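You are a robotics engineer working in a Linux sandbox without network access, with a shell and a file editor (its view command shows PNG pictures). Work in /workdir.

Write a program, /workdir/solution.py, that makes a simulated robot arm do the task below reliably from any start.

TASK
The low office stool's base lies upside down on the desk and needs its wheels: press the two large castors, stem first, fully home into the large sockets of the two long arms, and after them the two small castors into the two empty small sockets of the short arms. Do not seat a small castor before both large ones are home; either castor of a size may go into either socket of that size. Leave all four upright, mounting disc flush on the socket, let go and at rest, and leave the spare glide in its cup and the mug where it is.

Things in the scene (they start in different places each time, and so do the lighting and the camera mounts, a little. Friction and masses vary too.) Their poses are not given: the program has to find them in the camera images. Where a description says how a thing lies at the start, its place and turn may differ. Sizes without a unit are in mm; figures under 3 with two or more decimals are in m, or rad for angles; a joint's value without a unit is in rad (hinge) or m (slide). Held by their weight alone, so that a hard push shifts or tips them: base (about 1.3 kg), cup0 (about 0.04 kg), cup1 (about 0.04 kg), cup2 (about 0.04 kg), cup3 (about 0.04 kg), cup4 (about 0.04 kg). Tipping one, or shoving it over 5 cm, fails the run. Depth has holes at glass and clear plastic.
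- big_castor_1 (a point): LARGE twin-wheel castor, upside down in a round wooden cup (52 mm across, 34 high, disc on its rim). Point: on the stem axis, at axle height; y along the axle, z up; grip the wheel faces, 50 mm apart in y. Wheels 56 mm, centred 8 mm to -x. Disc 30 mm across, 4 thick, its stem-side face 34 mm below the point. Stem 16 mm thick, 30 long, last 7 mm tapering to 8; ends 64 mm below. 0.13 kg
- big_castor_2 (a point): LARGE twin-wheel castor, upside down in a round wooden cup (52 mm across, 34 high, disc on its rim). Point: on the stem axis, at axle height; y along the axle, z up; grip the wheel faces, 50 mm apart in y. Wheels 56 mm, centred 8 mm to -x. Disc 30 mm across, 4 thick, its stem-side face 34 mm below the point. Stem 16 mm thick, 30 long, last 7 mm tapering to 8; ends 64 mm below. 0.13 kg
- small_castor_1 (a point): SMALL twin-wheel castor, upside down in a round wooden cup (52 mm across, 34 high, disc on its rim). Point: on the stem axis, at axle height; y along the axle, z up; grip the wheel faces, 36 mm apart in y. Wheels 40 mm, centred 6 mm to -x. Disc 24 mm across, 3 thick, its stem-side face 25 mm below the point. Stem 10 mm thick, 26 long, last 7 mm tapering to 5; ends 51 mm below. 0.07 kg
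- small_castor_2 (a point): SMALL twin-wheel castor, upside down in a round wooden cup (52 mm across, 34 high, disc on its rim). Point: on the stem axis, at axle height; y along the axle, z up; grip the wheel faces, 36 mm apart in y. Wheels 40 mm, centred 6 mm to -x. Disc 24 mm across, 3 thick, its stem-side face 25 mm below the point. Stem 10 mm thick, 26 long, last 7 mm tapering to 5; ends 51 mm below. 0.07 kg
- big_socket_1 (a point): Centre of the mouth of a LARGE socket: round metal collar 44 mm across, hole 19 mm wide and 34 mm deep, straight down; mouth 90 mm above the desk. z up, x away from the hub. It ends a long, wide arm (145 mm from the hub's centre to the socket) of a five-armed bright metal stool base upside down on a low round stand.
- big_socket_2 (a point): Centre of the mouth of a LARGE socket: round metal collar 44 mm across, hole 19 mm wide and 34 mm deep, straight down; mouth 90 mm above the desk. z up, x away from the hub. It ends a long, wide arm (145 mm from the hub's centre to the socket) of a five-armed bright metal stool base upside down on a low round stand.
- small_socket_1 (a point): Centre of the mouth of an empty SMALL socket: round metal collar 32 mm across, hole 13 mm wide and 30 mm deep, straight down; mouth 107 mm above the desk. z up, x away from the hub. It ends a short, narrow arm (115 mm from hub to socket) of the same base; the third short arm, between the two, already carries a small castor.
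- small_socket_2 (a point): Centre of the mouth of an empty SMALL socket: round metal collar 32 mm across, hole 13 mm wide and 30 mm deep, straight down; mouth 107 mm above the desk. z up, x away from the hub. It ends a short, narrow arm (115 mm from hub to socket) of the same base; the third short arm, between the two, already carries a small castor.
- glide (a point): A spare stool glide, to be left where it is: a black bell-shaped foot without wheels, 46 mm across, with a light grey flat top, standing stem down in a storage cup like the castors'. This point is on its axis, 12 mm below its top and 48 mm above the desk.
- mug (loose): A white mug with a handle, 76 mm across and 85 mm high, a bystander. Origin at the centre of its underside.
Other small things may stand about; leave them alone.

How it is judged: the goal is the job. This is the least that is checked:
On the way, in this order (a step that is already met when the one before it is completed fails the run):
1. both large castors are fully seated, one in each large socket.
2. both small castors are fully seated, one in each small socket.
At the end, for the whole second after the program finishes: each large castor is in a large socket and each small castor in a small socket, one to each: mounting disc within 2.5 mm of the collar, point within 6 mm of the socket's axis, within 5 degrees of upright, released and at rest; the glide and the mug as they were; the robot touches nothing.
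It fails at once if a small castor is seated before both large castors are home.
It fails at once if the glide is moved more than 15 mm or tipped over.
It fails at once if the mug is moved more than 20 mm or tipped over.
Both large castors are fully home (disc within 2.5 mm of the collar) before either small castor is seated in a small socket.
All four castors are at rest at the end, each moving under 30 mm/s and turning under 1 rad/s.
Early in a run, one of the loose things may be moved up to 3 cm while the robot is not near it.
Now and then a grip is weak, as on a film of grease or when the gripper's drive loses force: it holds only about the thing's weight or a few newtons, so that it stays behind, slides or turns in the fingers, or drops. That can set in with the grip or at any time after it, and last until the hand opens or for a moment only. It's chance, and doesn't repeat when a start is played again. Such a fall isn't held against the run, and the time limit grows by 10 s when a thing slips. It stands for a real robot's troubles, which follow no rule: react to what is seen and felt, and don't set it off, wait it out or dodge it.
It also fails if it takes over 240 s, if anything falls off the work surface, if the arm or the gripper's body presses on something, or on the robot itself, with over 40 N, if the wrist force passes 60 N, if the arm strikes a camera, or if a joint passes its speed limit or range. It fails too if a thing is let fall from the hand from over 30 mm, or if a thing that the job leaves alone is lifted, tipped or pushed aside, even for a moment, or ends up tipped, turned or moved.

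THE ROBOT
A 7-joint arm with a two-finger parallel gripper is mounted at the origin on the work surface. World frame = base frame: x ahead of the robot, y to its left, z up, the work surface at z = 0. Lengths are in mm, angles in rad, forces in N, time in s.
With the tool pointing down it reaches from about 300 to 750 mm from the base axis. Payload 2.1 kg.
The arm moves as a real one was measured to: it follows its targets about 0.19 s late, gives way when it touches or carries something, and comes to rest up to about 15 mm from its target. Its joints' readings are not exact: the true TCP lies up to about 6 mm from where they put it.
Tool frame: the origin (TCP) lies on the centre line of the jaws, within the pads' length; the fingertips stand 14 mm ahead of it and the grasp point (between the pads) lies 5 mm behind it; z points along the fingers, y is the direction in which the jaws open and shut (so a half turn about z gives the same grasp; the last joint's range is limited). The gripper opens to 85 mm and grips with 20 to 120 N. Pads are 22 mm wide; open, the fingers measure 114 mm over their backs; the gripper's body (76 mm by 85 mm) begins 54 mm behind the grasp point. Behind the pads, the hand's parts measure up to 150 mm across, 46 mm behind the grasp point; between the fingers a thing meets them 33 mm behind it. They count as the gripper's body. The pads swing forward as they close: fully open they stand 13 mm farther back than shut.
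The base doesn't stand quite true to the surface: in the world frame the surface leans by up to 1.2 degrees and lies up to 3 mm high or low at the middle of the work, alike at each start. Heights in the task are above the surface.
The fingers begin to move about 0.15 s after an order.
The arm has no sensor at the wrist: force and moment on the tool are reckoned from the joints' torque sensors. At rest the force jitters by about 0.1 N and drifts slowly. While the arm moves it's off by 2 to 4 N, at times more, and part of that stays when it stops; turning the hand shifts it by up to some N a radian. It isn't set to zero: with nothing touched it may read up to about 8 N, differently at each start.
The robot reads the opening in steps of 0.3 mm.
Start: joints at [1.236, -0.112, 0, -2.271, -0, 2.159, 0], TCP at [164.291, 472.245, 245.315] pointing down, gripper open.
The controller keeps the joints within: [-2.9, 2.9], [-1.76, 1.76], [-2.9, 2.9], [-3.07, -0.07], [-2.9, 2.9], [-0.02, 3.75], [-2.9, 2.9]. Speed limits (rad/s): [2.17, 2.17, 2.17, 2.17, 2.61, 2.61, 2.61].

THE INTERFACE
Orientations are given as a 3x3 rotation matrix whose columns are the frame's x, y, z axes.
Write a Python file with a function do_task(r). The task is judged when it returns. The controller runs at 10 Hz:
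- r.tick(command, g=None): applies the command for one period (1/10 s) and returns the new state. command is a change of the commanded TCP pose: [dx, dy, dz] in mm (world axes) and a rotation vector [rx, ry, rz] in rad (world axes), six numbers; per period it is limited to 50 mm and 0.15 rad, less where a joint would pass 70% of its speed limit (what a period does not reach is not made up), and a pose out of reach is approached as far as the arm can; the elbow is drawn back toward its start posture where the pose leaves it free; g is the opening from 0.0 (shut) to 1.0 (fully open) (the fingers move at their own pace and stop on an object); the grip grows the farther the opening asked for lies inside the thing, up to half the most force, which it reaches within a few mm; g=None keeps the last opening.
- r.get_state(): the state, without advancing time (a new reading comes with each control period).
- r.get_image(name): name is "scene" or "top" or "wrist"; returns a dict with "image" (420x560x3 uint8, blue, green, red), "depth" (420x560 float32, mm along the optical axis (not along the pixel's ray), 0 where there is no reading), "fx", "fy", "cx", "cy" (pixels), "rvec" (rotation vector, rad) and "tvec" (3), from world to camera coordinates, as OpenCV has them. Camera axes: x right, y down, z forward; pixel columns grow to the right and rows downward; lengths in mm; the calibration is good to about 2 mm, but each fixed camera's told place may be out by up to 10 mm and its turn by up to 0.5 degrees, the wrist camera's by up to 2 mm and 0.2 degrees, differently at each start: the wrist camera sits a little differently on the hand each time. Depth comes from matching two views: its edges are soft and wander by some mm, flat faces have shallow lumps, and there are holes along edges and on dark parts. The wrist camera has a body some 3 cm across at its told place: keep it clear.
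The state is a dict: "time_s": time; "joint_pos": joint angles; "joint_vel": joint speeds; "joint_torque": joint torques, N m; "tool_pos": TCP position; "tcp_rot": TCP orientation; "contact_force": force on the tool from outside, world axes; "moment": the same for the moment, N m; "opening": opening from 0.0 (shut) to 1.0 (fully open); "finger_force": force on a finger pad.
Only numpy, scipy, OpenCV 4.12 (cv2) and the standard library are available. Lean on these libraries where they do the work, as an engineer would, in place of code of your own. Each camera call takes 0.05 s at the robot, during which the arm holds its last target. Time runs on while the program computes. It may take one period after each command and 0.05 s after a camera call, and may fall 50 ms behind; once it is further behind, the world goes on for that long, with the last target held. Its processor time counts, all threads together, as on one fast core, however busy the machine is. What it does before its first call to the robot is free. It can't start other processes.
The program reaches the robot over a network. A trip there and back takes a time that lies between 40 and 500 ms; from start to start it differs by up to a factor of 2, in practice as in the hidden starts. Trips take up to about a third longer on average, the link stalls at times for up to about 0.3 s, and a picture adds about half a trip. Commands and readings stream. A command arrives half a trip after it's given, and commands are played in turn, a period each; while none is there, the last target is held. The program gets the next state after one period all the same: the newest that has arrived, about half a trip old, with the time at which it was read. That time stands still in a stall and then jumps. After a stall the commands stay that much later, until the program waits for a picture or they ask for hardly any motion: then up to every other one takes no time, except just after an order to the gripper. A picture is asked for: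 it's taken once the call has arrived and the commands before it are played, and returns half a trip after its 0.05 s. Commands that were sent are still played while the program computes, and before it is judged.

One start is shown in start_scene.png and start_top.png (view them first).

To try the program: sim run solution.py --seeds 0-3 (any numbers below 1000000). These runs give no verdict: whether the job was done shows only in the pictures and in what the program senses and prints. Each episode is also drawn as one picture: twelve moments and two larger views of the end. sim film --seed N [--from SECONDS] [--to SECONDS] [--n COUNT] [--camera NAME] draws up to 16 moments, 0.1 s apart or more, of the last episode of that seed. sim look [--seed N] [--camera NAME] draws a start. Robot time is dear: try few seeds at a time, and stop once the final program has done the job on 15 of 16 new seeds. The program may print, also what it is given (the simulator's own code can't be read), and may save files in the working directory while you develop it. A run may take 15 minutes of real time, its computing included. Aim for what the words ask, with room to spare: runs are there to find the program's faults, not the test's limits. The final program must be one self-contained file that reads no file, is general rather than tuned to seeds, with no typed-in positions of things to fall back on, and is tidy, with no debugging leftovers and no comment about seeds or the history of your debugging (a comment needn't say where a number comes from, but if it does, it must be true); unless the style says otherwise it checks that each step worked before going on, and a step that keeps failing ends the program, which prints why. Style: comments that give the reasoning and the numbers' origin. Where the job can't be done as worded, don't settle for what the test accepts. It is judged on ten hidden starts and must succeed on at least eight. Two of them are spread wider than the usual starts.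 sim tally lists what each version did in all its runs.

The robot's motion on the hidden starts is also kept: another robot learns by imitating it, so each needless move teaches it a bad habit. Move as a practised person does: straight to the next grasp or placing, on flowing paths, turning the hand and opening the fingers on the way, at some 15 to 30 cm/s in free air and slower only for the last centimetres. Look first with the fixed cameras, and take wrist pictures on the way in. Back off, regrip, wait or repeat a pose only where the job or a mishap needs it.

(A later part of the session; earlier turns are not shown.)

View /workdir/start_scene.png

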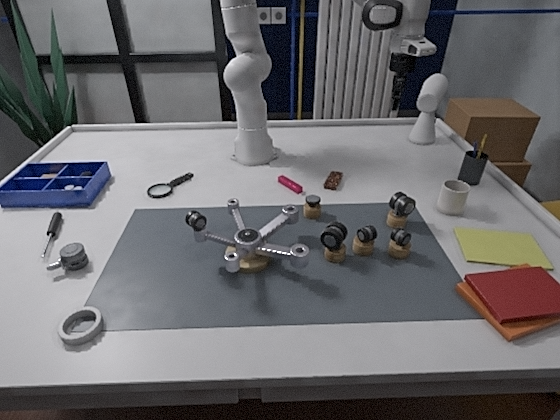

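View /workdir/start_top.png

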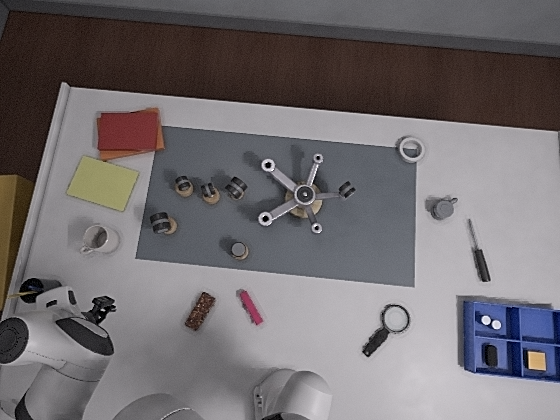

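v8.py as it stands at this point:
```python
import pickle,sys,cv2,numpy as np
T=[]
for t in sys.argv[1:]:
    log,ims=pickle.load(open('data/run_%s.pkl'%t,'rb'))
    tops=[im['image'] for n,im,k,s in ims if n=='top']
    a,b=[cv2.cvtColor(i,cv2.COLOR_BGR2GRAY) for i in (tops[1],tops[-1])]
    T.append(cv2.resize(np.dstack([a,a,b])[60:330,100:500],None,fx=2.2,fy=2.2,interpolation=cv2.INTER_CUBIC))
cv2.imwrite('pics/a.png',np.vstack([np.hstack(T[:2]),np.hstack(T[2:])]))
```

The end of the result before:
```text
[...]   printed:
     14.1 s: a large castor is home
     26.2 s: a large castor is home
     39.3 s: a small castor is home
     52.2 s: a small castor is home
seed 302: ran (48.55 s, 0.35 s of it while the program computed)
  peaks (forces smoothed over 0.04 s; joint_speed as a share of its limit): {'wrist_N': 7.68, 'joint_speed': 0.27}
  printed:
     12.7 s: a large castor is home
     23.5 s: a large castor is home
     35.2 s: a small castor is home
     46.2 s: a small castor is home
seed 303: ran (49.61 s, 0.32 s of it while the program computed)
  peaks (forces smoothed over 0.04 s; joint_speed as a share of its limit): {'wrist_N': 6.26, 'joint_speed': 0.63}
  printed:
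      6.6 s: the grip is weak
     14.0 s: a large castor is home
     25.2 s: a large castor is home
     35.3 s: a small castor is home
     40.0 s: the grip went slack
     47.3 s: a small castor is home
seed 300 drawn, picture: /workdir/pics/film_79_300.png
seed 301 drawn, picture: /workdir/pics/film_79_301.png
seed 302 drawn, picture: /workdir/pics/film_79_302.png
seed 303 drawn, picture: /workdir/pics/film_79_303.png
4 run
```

```bash
cd /workdir && cat > ends.py <<'E'
import cv2,numpy as np,sys,glob
T=[cv2.imread(sorted(glob.glob('pics/film_*_%s.png'%s),key=lambda f:int(f.split('_')[1]))[-1]) for s in sys.argv[1:]]
T=[np.hstack([t[450:675,900:1200].repeat(2,0).repeat(2,1),t[675:,600:]]) for t in T]
cv2.imwrite('pics/a.png',np.vstack(T))
E
python ends.py 300 301 302 303; sim run solution.py --seeds 304-307
```

View /workdir/pics/a.png

```text
seed 304: ran (54.59 s, 0.42 s of it while the program computed)
  peaks (forces smoothed over 0.04 s; joint_speed as a share of its limit): {'wrist_N': 8.1, 'joint_speed': 0.51}
  printed:
     13.5 s: a large castor is home
     25.8 s: a large castor is home
     39.1 s: a small castor is home
     52.2 s: a small castor is home
seed 305: ran (51.89 s, 0.31 s of it while the program computed)
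  peaks (forces smoothed over 0.04 s; joint_speed as a share of its limit): {'wrist_N': 8.76, 'joint_speed': 0.48}
  printed:
     12.7 s: a large castor is home
     23.9 s: a large castor is home
     28.1 s: the grip went slack
     36.4 s: a small castor is home
     41.4 s: the grip went slack
     49.6 s: a small castor is home
seed 306: ran (48.59 s, 0.37 s of it while the program computed)
  peaks (forces smoothed over 0.04 s; joint_speed as a share of its limit): {'wrist_N': 7.93, 'joint_speed': 0.54}
  printed:
     12.6 s: a large castor is home
     23.0 s: a large castor is home
     34.5 s: a small castor is home
     46.2 s: a small castor is home
seed 307: ran (44.66 s, 0.4 s of it while the program computed)
  peaks (forces smoothed over 0.04 s; joint_speed as a share of its limit): {'wrist_N': 6.91, 'joint_speed': 0.41}
  printed:
     11.3 s: a large castor is home
     21.4 s: a large castor is home
     32.5 s: a small castor is home
     42.4 s: a small castor is home
seed 304 drawn, picture: /workdir/pics/film_83_304.png
seed 305 drawn, picture: /workdir/pics/film_83_305.png
seed 306 drawn, picture: /workdir/pics/film_83_306.png
seed 307 drawn, picture: /workdir/pics/film_83_307.png
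4 run
```

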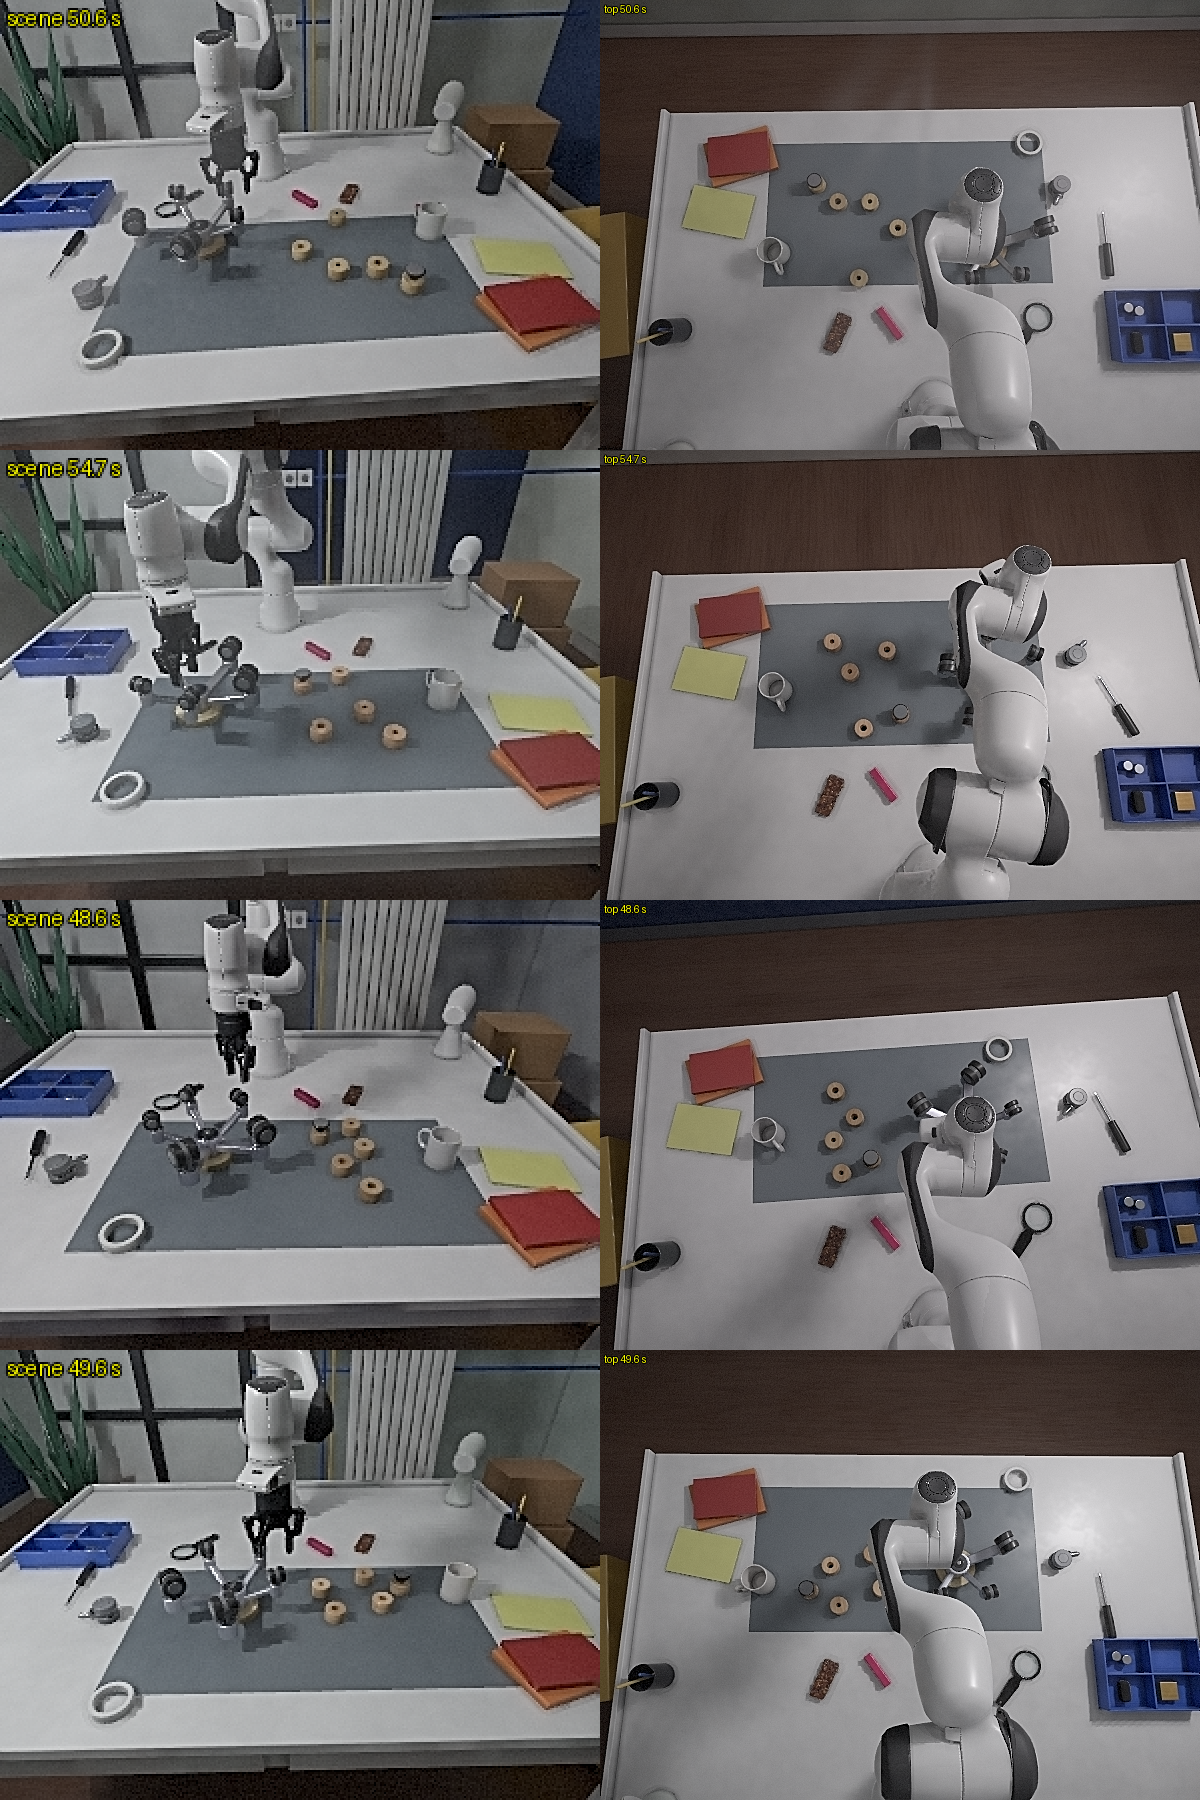

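```bash
cd /workdir && python ends.py 304 305 306 307; sim run solution.py --seeds 308-311
```

View /workdir/pics/a.png

```text
seed 308: ran (55.62 s, 0.4 s of it while the program computed)
  peaks (forces smoothed over 0.04 s; joint_speed as a share of its limit): {'wrist_N': 8.22, 'joint_speed': 0.45}
  printed:
     14.4 s: a large castor is home
     27.3 s: a large castor is home
     41.0 s: a small castor is home
     53.1 s: a small castor is home
seed 309: ran (54.73 s, 0.35 s of it while the program computed)
  peaks (forces smoothed over 0.04 s; joint_speed as a share of its limit): {'wrist_N': 7.91, 'joint_speed': 0.46}
  printed:
     14.0 s: a large castor is home
     27.3 s: a large castor is home
     38.3 s: a small castor is home
     43.5 s: the grip went slack
     52.3 s: a small castor is home
seed 310: ran (57.22 s, 0.36 s of it while the program computed)
  peaks (forces smoothed over 0.04 s; joint_speed as a share of its limit): {'wrist_N': 20.7, 'joint_speed': 0.41}
  printed:
     13.9 s: a large castor is home
     26.4 s: a large castor is home
     38.3 s: a small castor is home
     49.1 s: the stem did not go in
     54.5 s: a small castor is home
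seed 311: ran (48.33 s, 0.34 s of it while the program computed)
  peaks (forces smoothed over 0.04 s; joint_speed as a share of its limit): {'wrist_N': 6.79, 'joint_speed': 0.57}
  printed:
     11.7 s: a large castor is home
     22.0 s: a large castor is home
     32.6 s: a small castor is home
     46.0 s: a small castor is home
seed 308 drawn, picture: /workdir/pics/film_87_308.png
seed 309 drawn, picture: /workdir/pics/film_87_309.png
seed 310 drawn, picture: /workdir/pics/film_87_310.png
seed 311 drawn, picture: /workdir/pics/film_87_311.png
4 run
```

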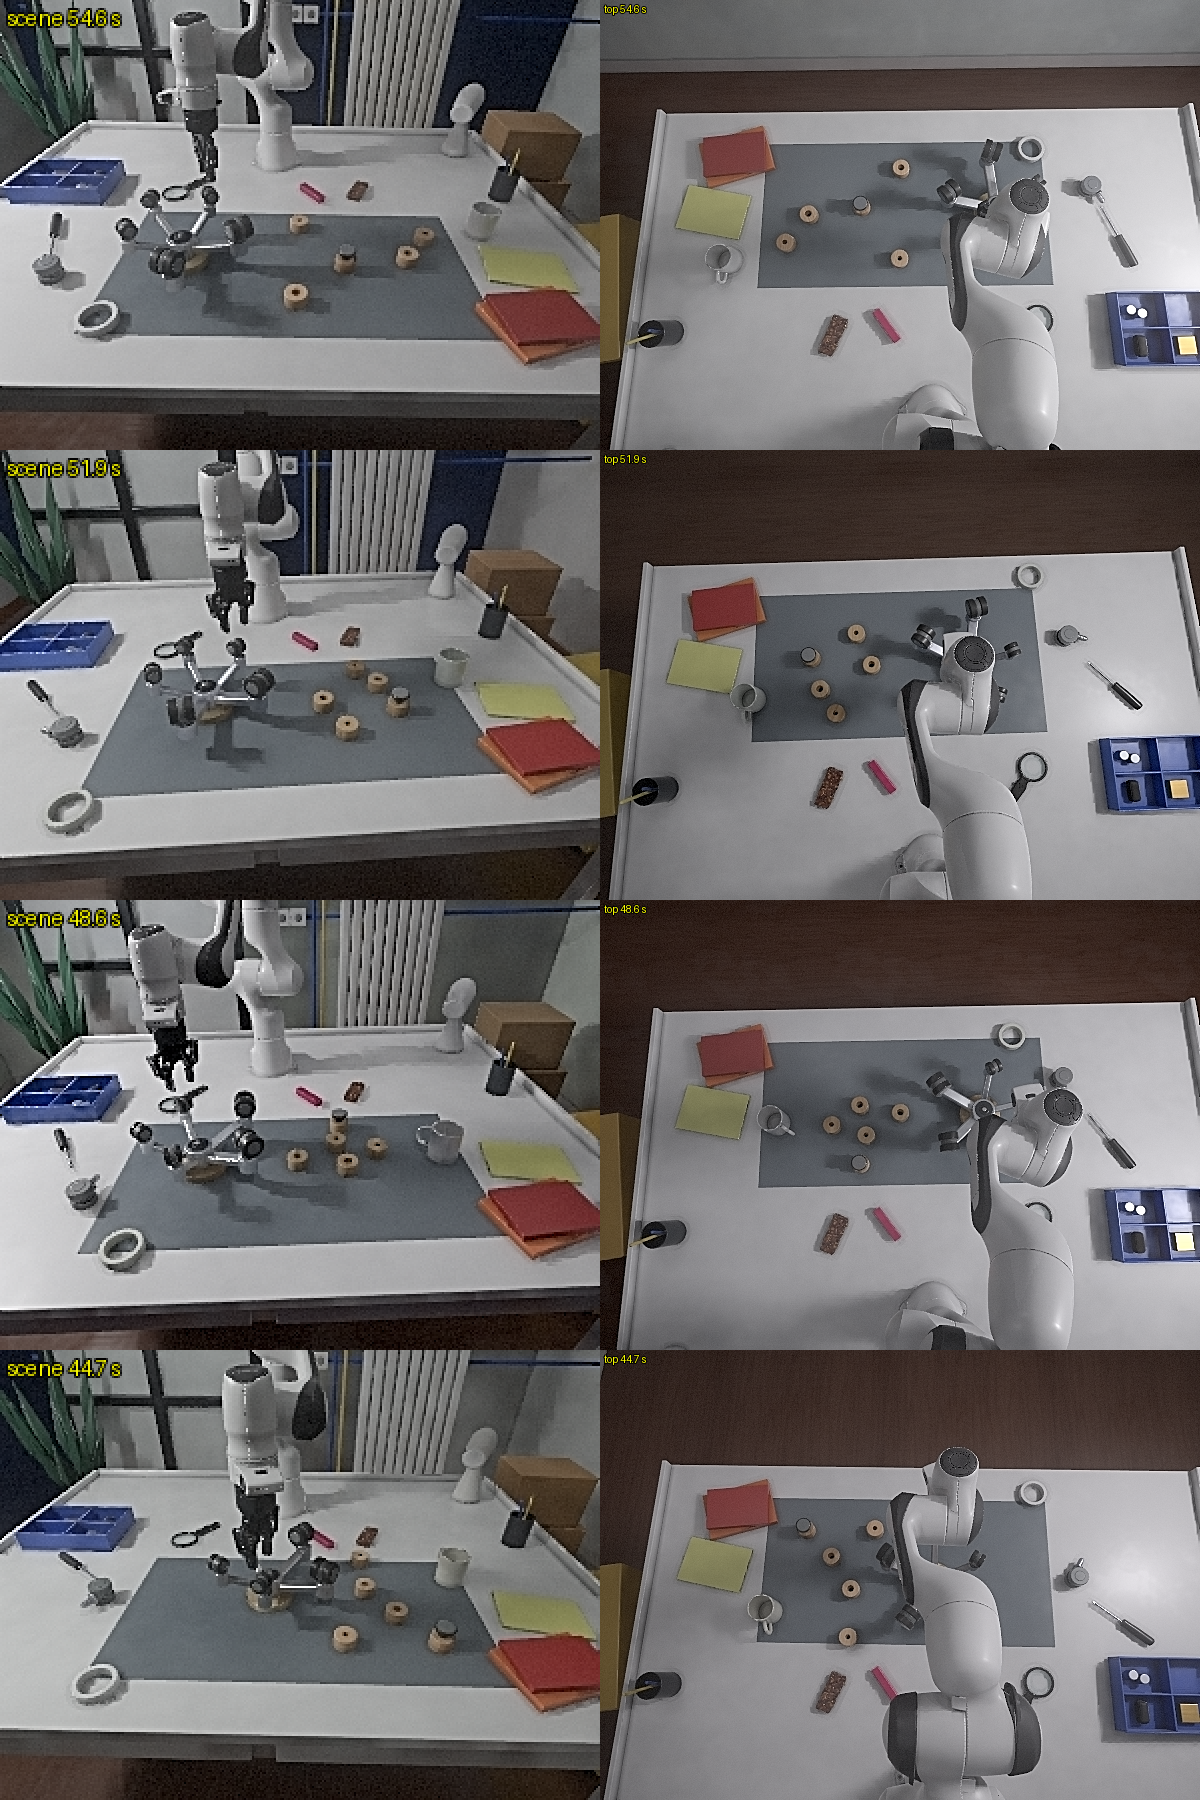

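```bash
cd /workdir && python ends.py 308 309 310 311; sim film --seed 310 --from 45 --to 54 --n 16 --camera wrist; sim tally | tail -2
```

View /workdir/pics/a.png

```text
picture: /workdir/pics/part_3_310.png
version 16, dev.py: 3 runs, on seeds 200,202-203; peak wrist force 13 N, highest fall 0 mm, largest shift of a thing to be left alone 6 mm
version 17, solution.py as it stands: 12 runs, on seeds 300-311; peak wrist force 21 N, highest fall 0 mm, largest shift of a thing to be left alone 7 mm
```

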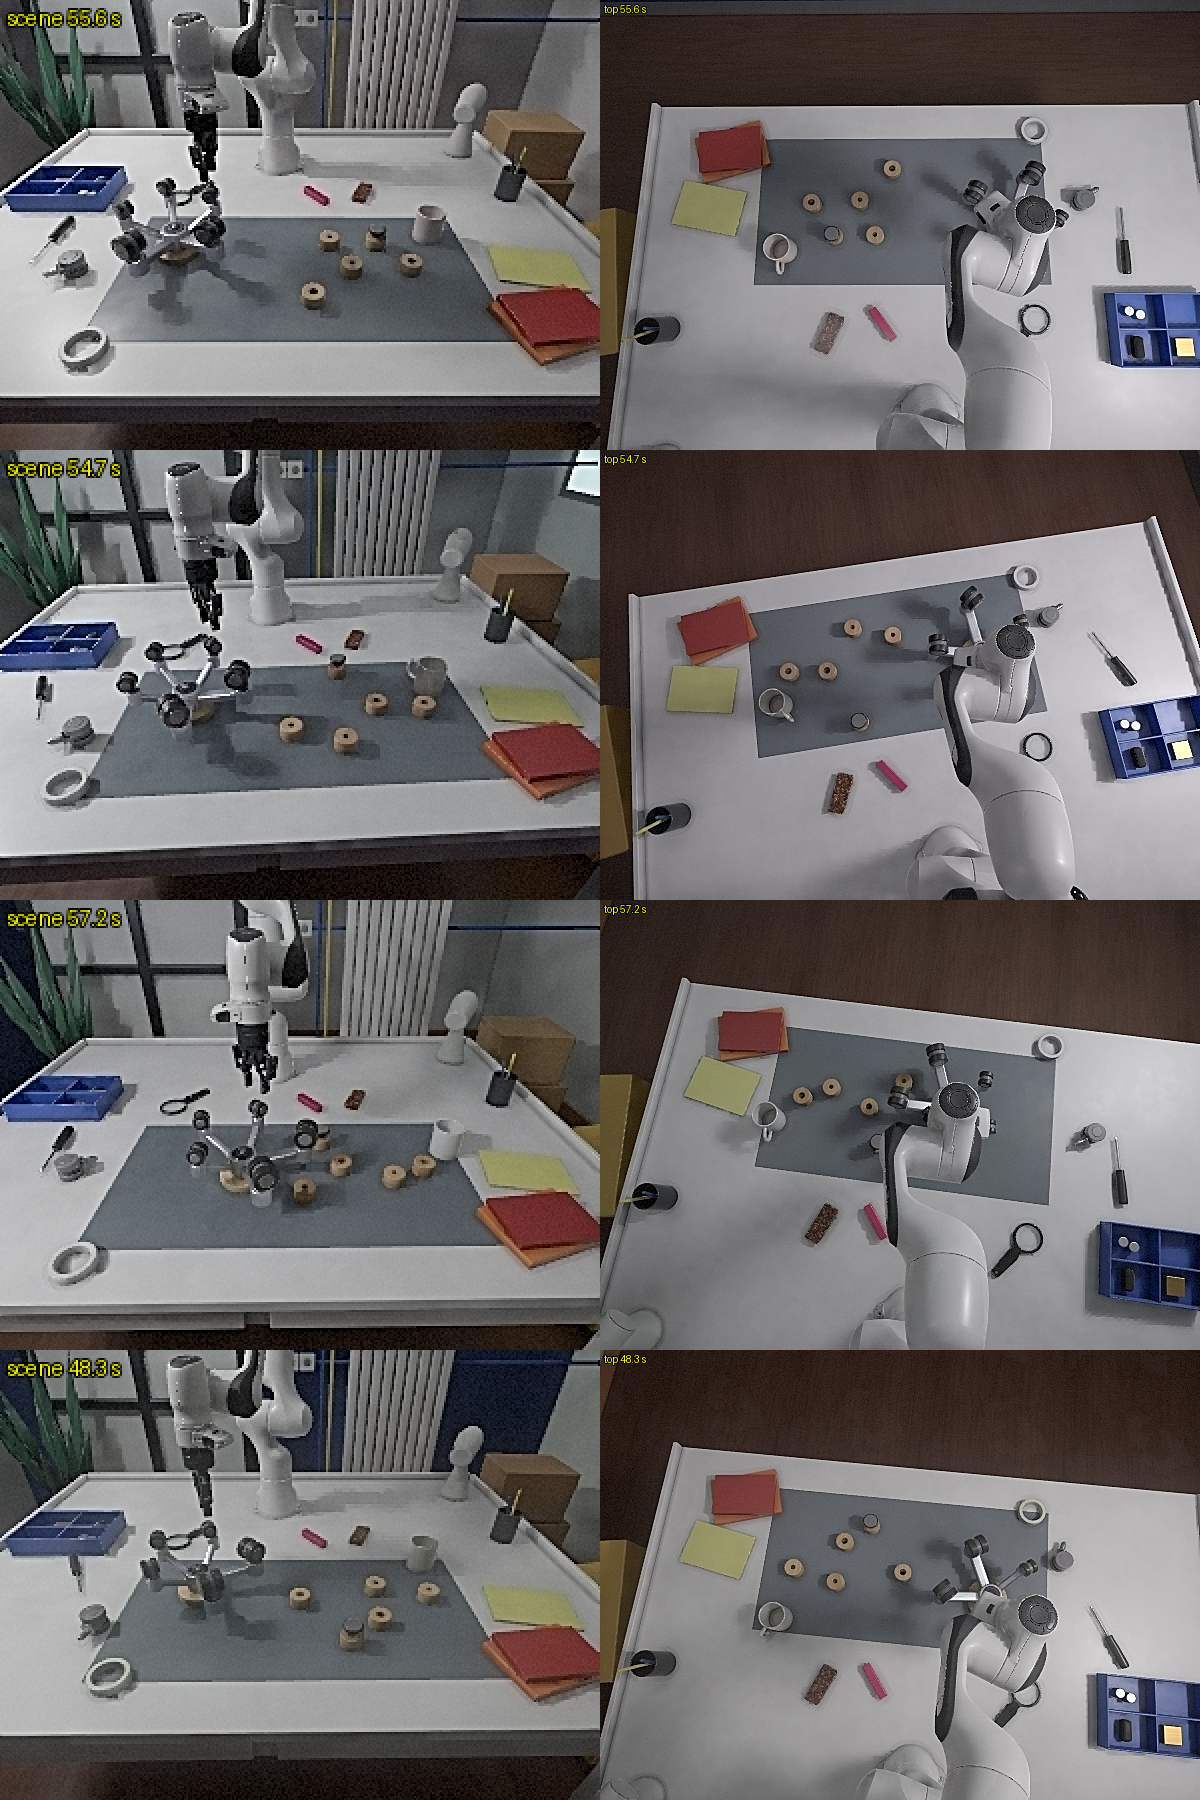

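View /workdir/pics/part_3_310.png

```bash
cd /workdir && cat solution.py rec.py > dev.py; sim run dev.py --seeds 310 | tail -16
```

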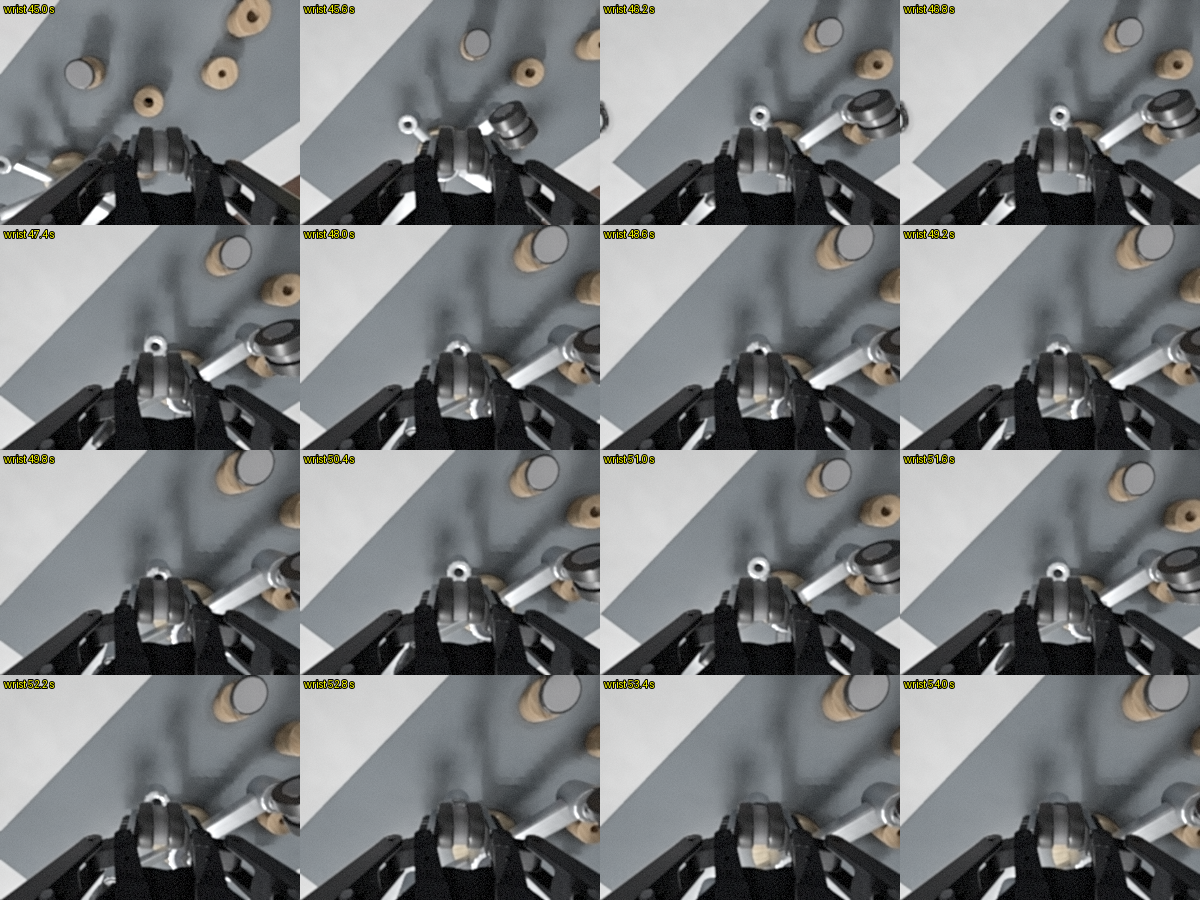

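```text
       31.7 grip [-0.1  0.   1.2] 40 56 tilt 1 slant 1
       34.5 held [-1.9 -0.4  1.6] tip [-1.2  5.  52.7] moved 1.9
       34.5 base moved [-6.7 -5.3 -0.4]
       37.6 held [-2.  -0.5  1.6] tip [-1.3  4.9 52.7] moved 0.2
       37.6 insert True at30 [0.8 0. ] at15 [0.6 0.7] at0 [0.5 1.1] end [ -0.6   1.7 -15. ] waits 0 lag 0.75 off [-6.5 -0.3  0.3]
     38.4 s: a small castor is home
       43.3 grip [1.4 0.  1.4] 36 52 tilt 1 slant 1
     43.7 s: the grip went slack
       48.8 held [-0.8 -0.3  5. ] tip [ 5.3 -0.3 56. ] moved 0.5
       48.8 base moved [4.7 6.8 0.3]
       52.4 held [-0.7 -0.5  4.9] tip [ 5.4 -0.5 55.9] moved 0.2
       52.4 insert True at30 [2.1 3.8] at15 [1.9 2.1] at0 [ 0.8 -1. ] end [ -1.    0.5 -13.1] waits 5 lag 0.69 off [-6.   3.5  1. ]
     53.1 s: a small castor is home
    tag 22825
seed 310 drawn, picture: /workdir/pics/film_88_310.png
1 run
```

```bash
cd /workdir && sim run solution.py --seeds 312-315; python ends.py 312 313 314 315; sim tally | tail -9
```

View /workdir/pics/a.png

```text
seed 312: ran (48.87 s, 0.36 s of it while the program computed)
  peaks (forces smoothed over 0.04 s; joint_speed as a share of its limit): {'wrist_N': 6.76, 'joint_speed': 0.5}
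  printed:
     13.4 s: a large castor is home
     24.8 s: a large castor is home
     35.7 s: a small castor is home
     46.5 s: a small castor is home
seed 313: ran (51.23 s, 0.36 s of it while the program computed)
  peaks (forces smoothed over 0.04 s; joint_speed as a share of its limit): {'wrist_N': 7.83, 'joint_speed': 0.48}
  printed:
     14.0 s: a large castor is home
     25.5 s: a large castor is home
     36.8 s: a small castor is home
     48.8 s: a small castor is home
seed 314: ran (44.85 s, 0.36 s of it while the program computed)
  peaks (forces smoothed over 0.04 s; joint_speed as a share of its limit): {'wrist_N': 9.3, 'joint_speed': 0.64}
  printed:
     11.5 s: a large castor is home
     21.4 s: a large castor is home
     31.9 s: a small castor is home
     42.6 s: a small castor is home
seed 315: ran (47.45 s, 0.59 s of it while the program computed)
  peaks (forces smoothed over 0.04 s; joint_speed as a share of its limit): {'wrist_N': 7.43, 'joint_speed': 0.48}
  printed:
     11.4 s: a large castor is home
     21.9 s: a large castor is home
     35.4 s: a small castor is home
     45.1 s: a small castor is home
seed 312 drawn, picture: /workdir/pics/film_92_312.png
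seed 313 drawn, picture: /workdir/pics/film_92_313.png
seed 314 drawn, picture: /workdir/pics/film_92_314.png
seed 315 drawn, picture: /workdir/pics/film_92_315.png
4 run
version 10, devd.py: 3 runs, on seeds 4,6-7; peak wrist force 8 N, highest fall 112 mm, largest shift of a thing to be left alone 9 mm
version 11, devt.py: 1 runs, on seeds 8; peak wrist force 9 N, highest fall 0 mm, largest shift of a thing to be left alone 3 mm
version 12, devd.py: 3 runs, on seeds 4,6-7; peak wrist force 28 N, highest fall 116 mm, largest shift of a thing to be left alone 82 mm
version 13, devd.py: 2 runs, on seeds 6-7; peak wrist force 34 N, highest fall 121 mm, largest shift of a thing to be left alone 21 mm
version 14, devt.py: 1 runs, on seeds 8; peak wrist force 19 N, highest fall 14 mm, largest shift of a thing to be left alone 6 mm
version 15, dev.py: 4 runs, on seeds 200-203; peak wrist force 9 N, highest fall 0 mm, largest shift of a thing to be left alone 7 mm
version 16, dev.py: 3 runs, on seeds 200,202-203; peak wrist force 13 N, highest fall 0 mm, largest shift of a thing to be left alone 6 mm
version 17, solution.py as it stands: 16 runs, on seeds 300-315; peak wrist force 21 N, highest fall 0 mm, largest shift of a thing to be left alone 7 mm
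version 18, dev.py: 1 runs, on seeds 310; peak wrist force 9 N, highest fall 0 mm, largest shift of a thing to be left alone 5 mm
```

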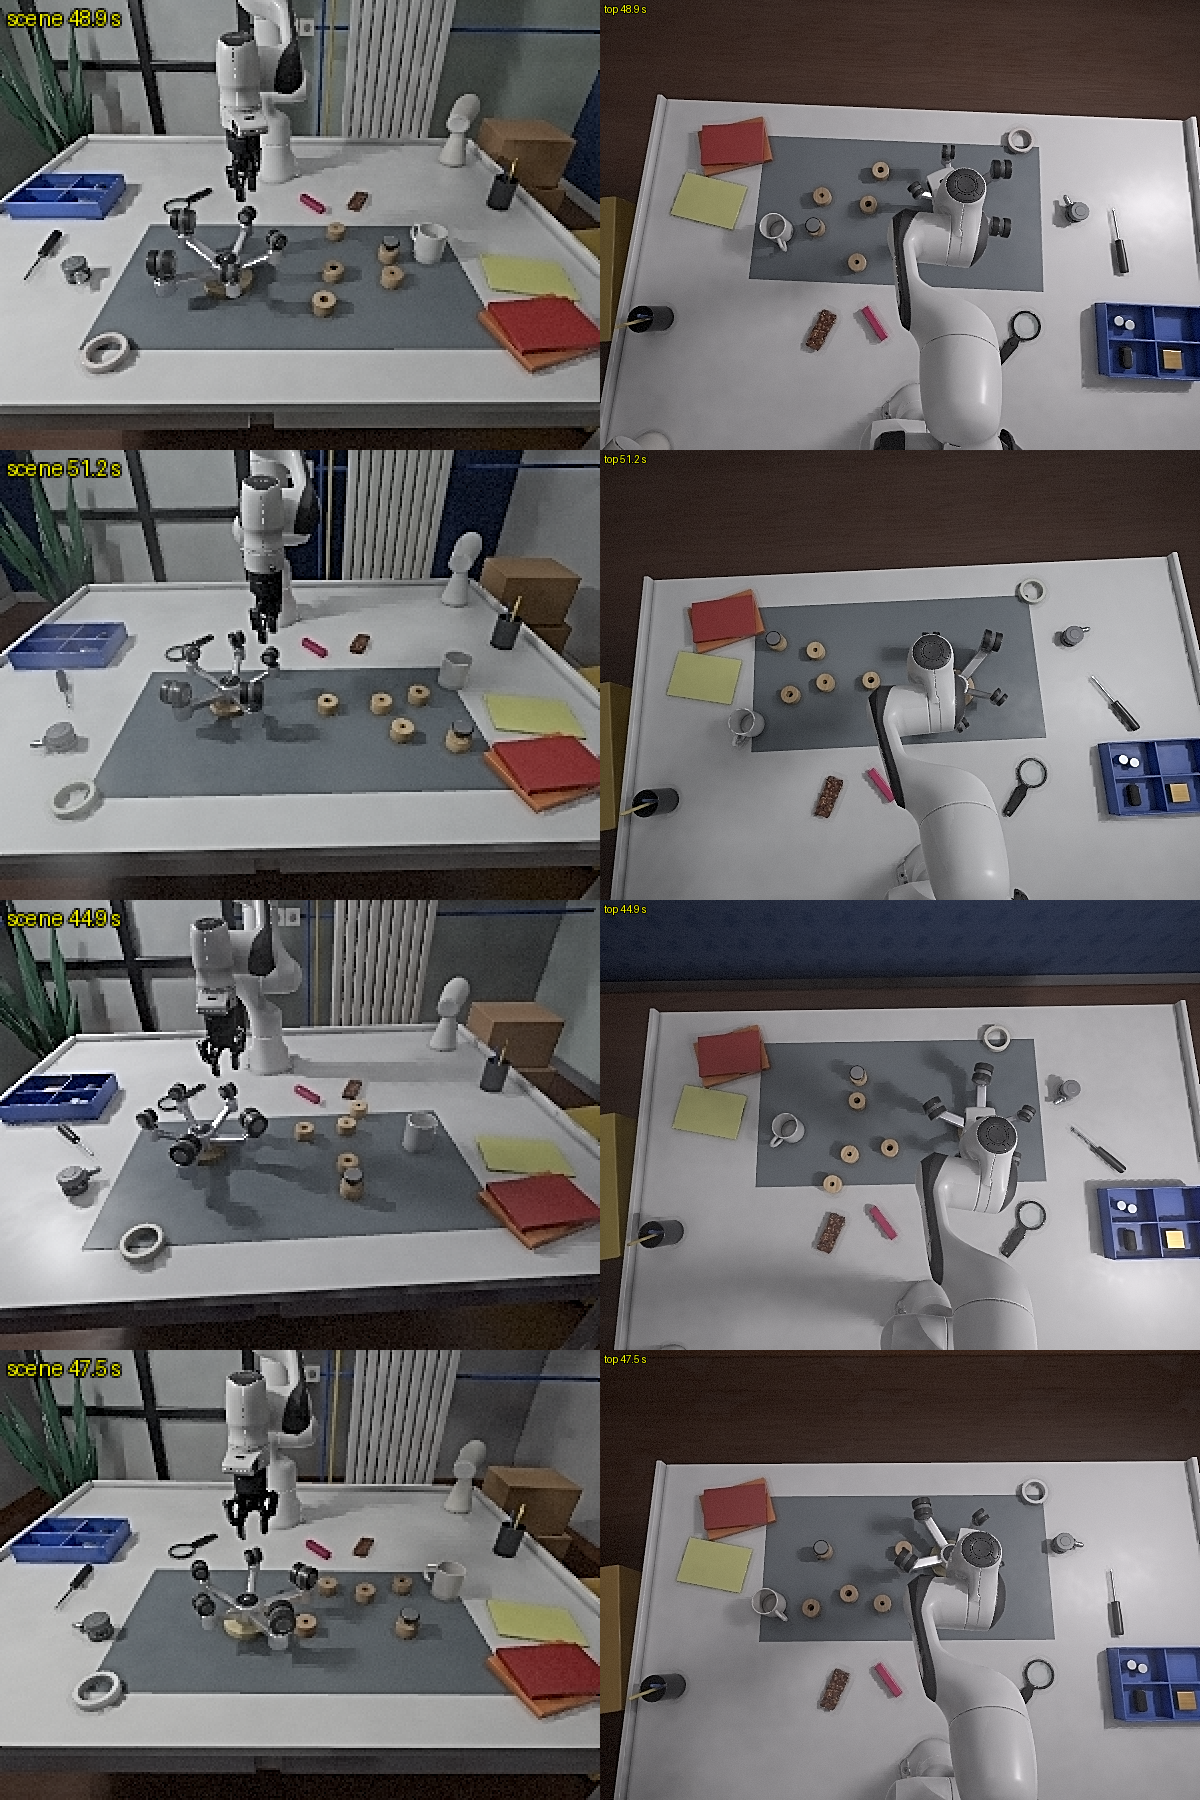

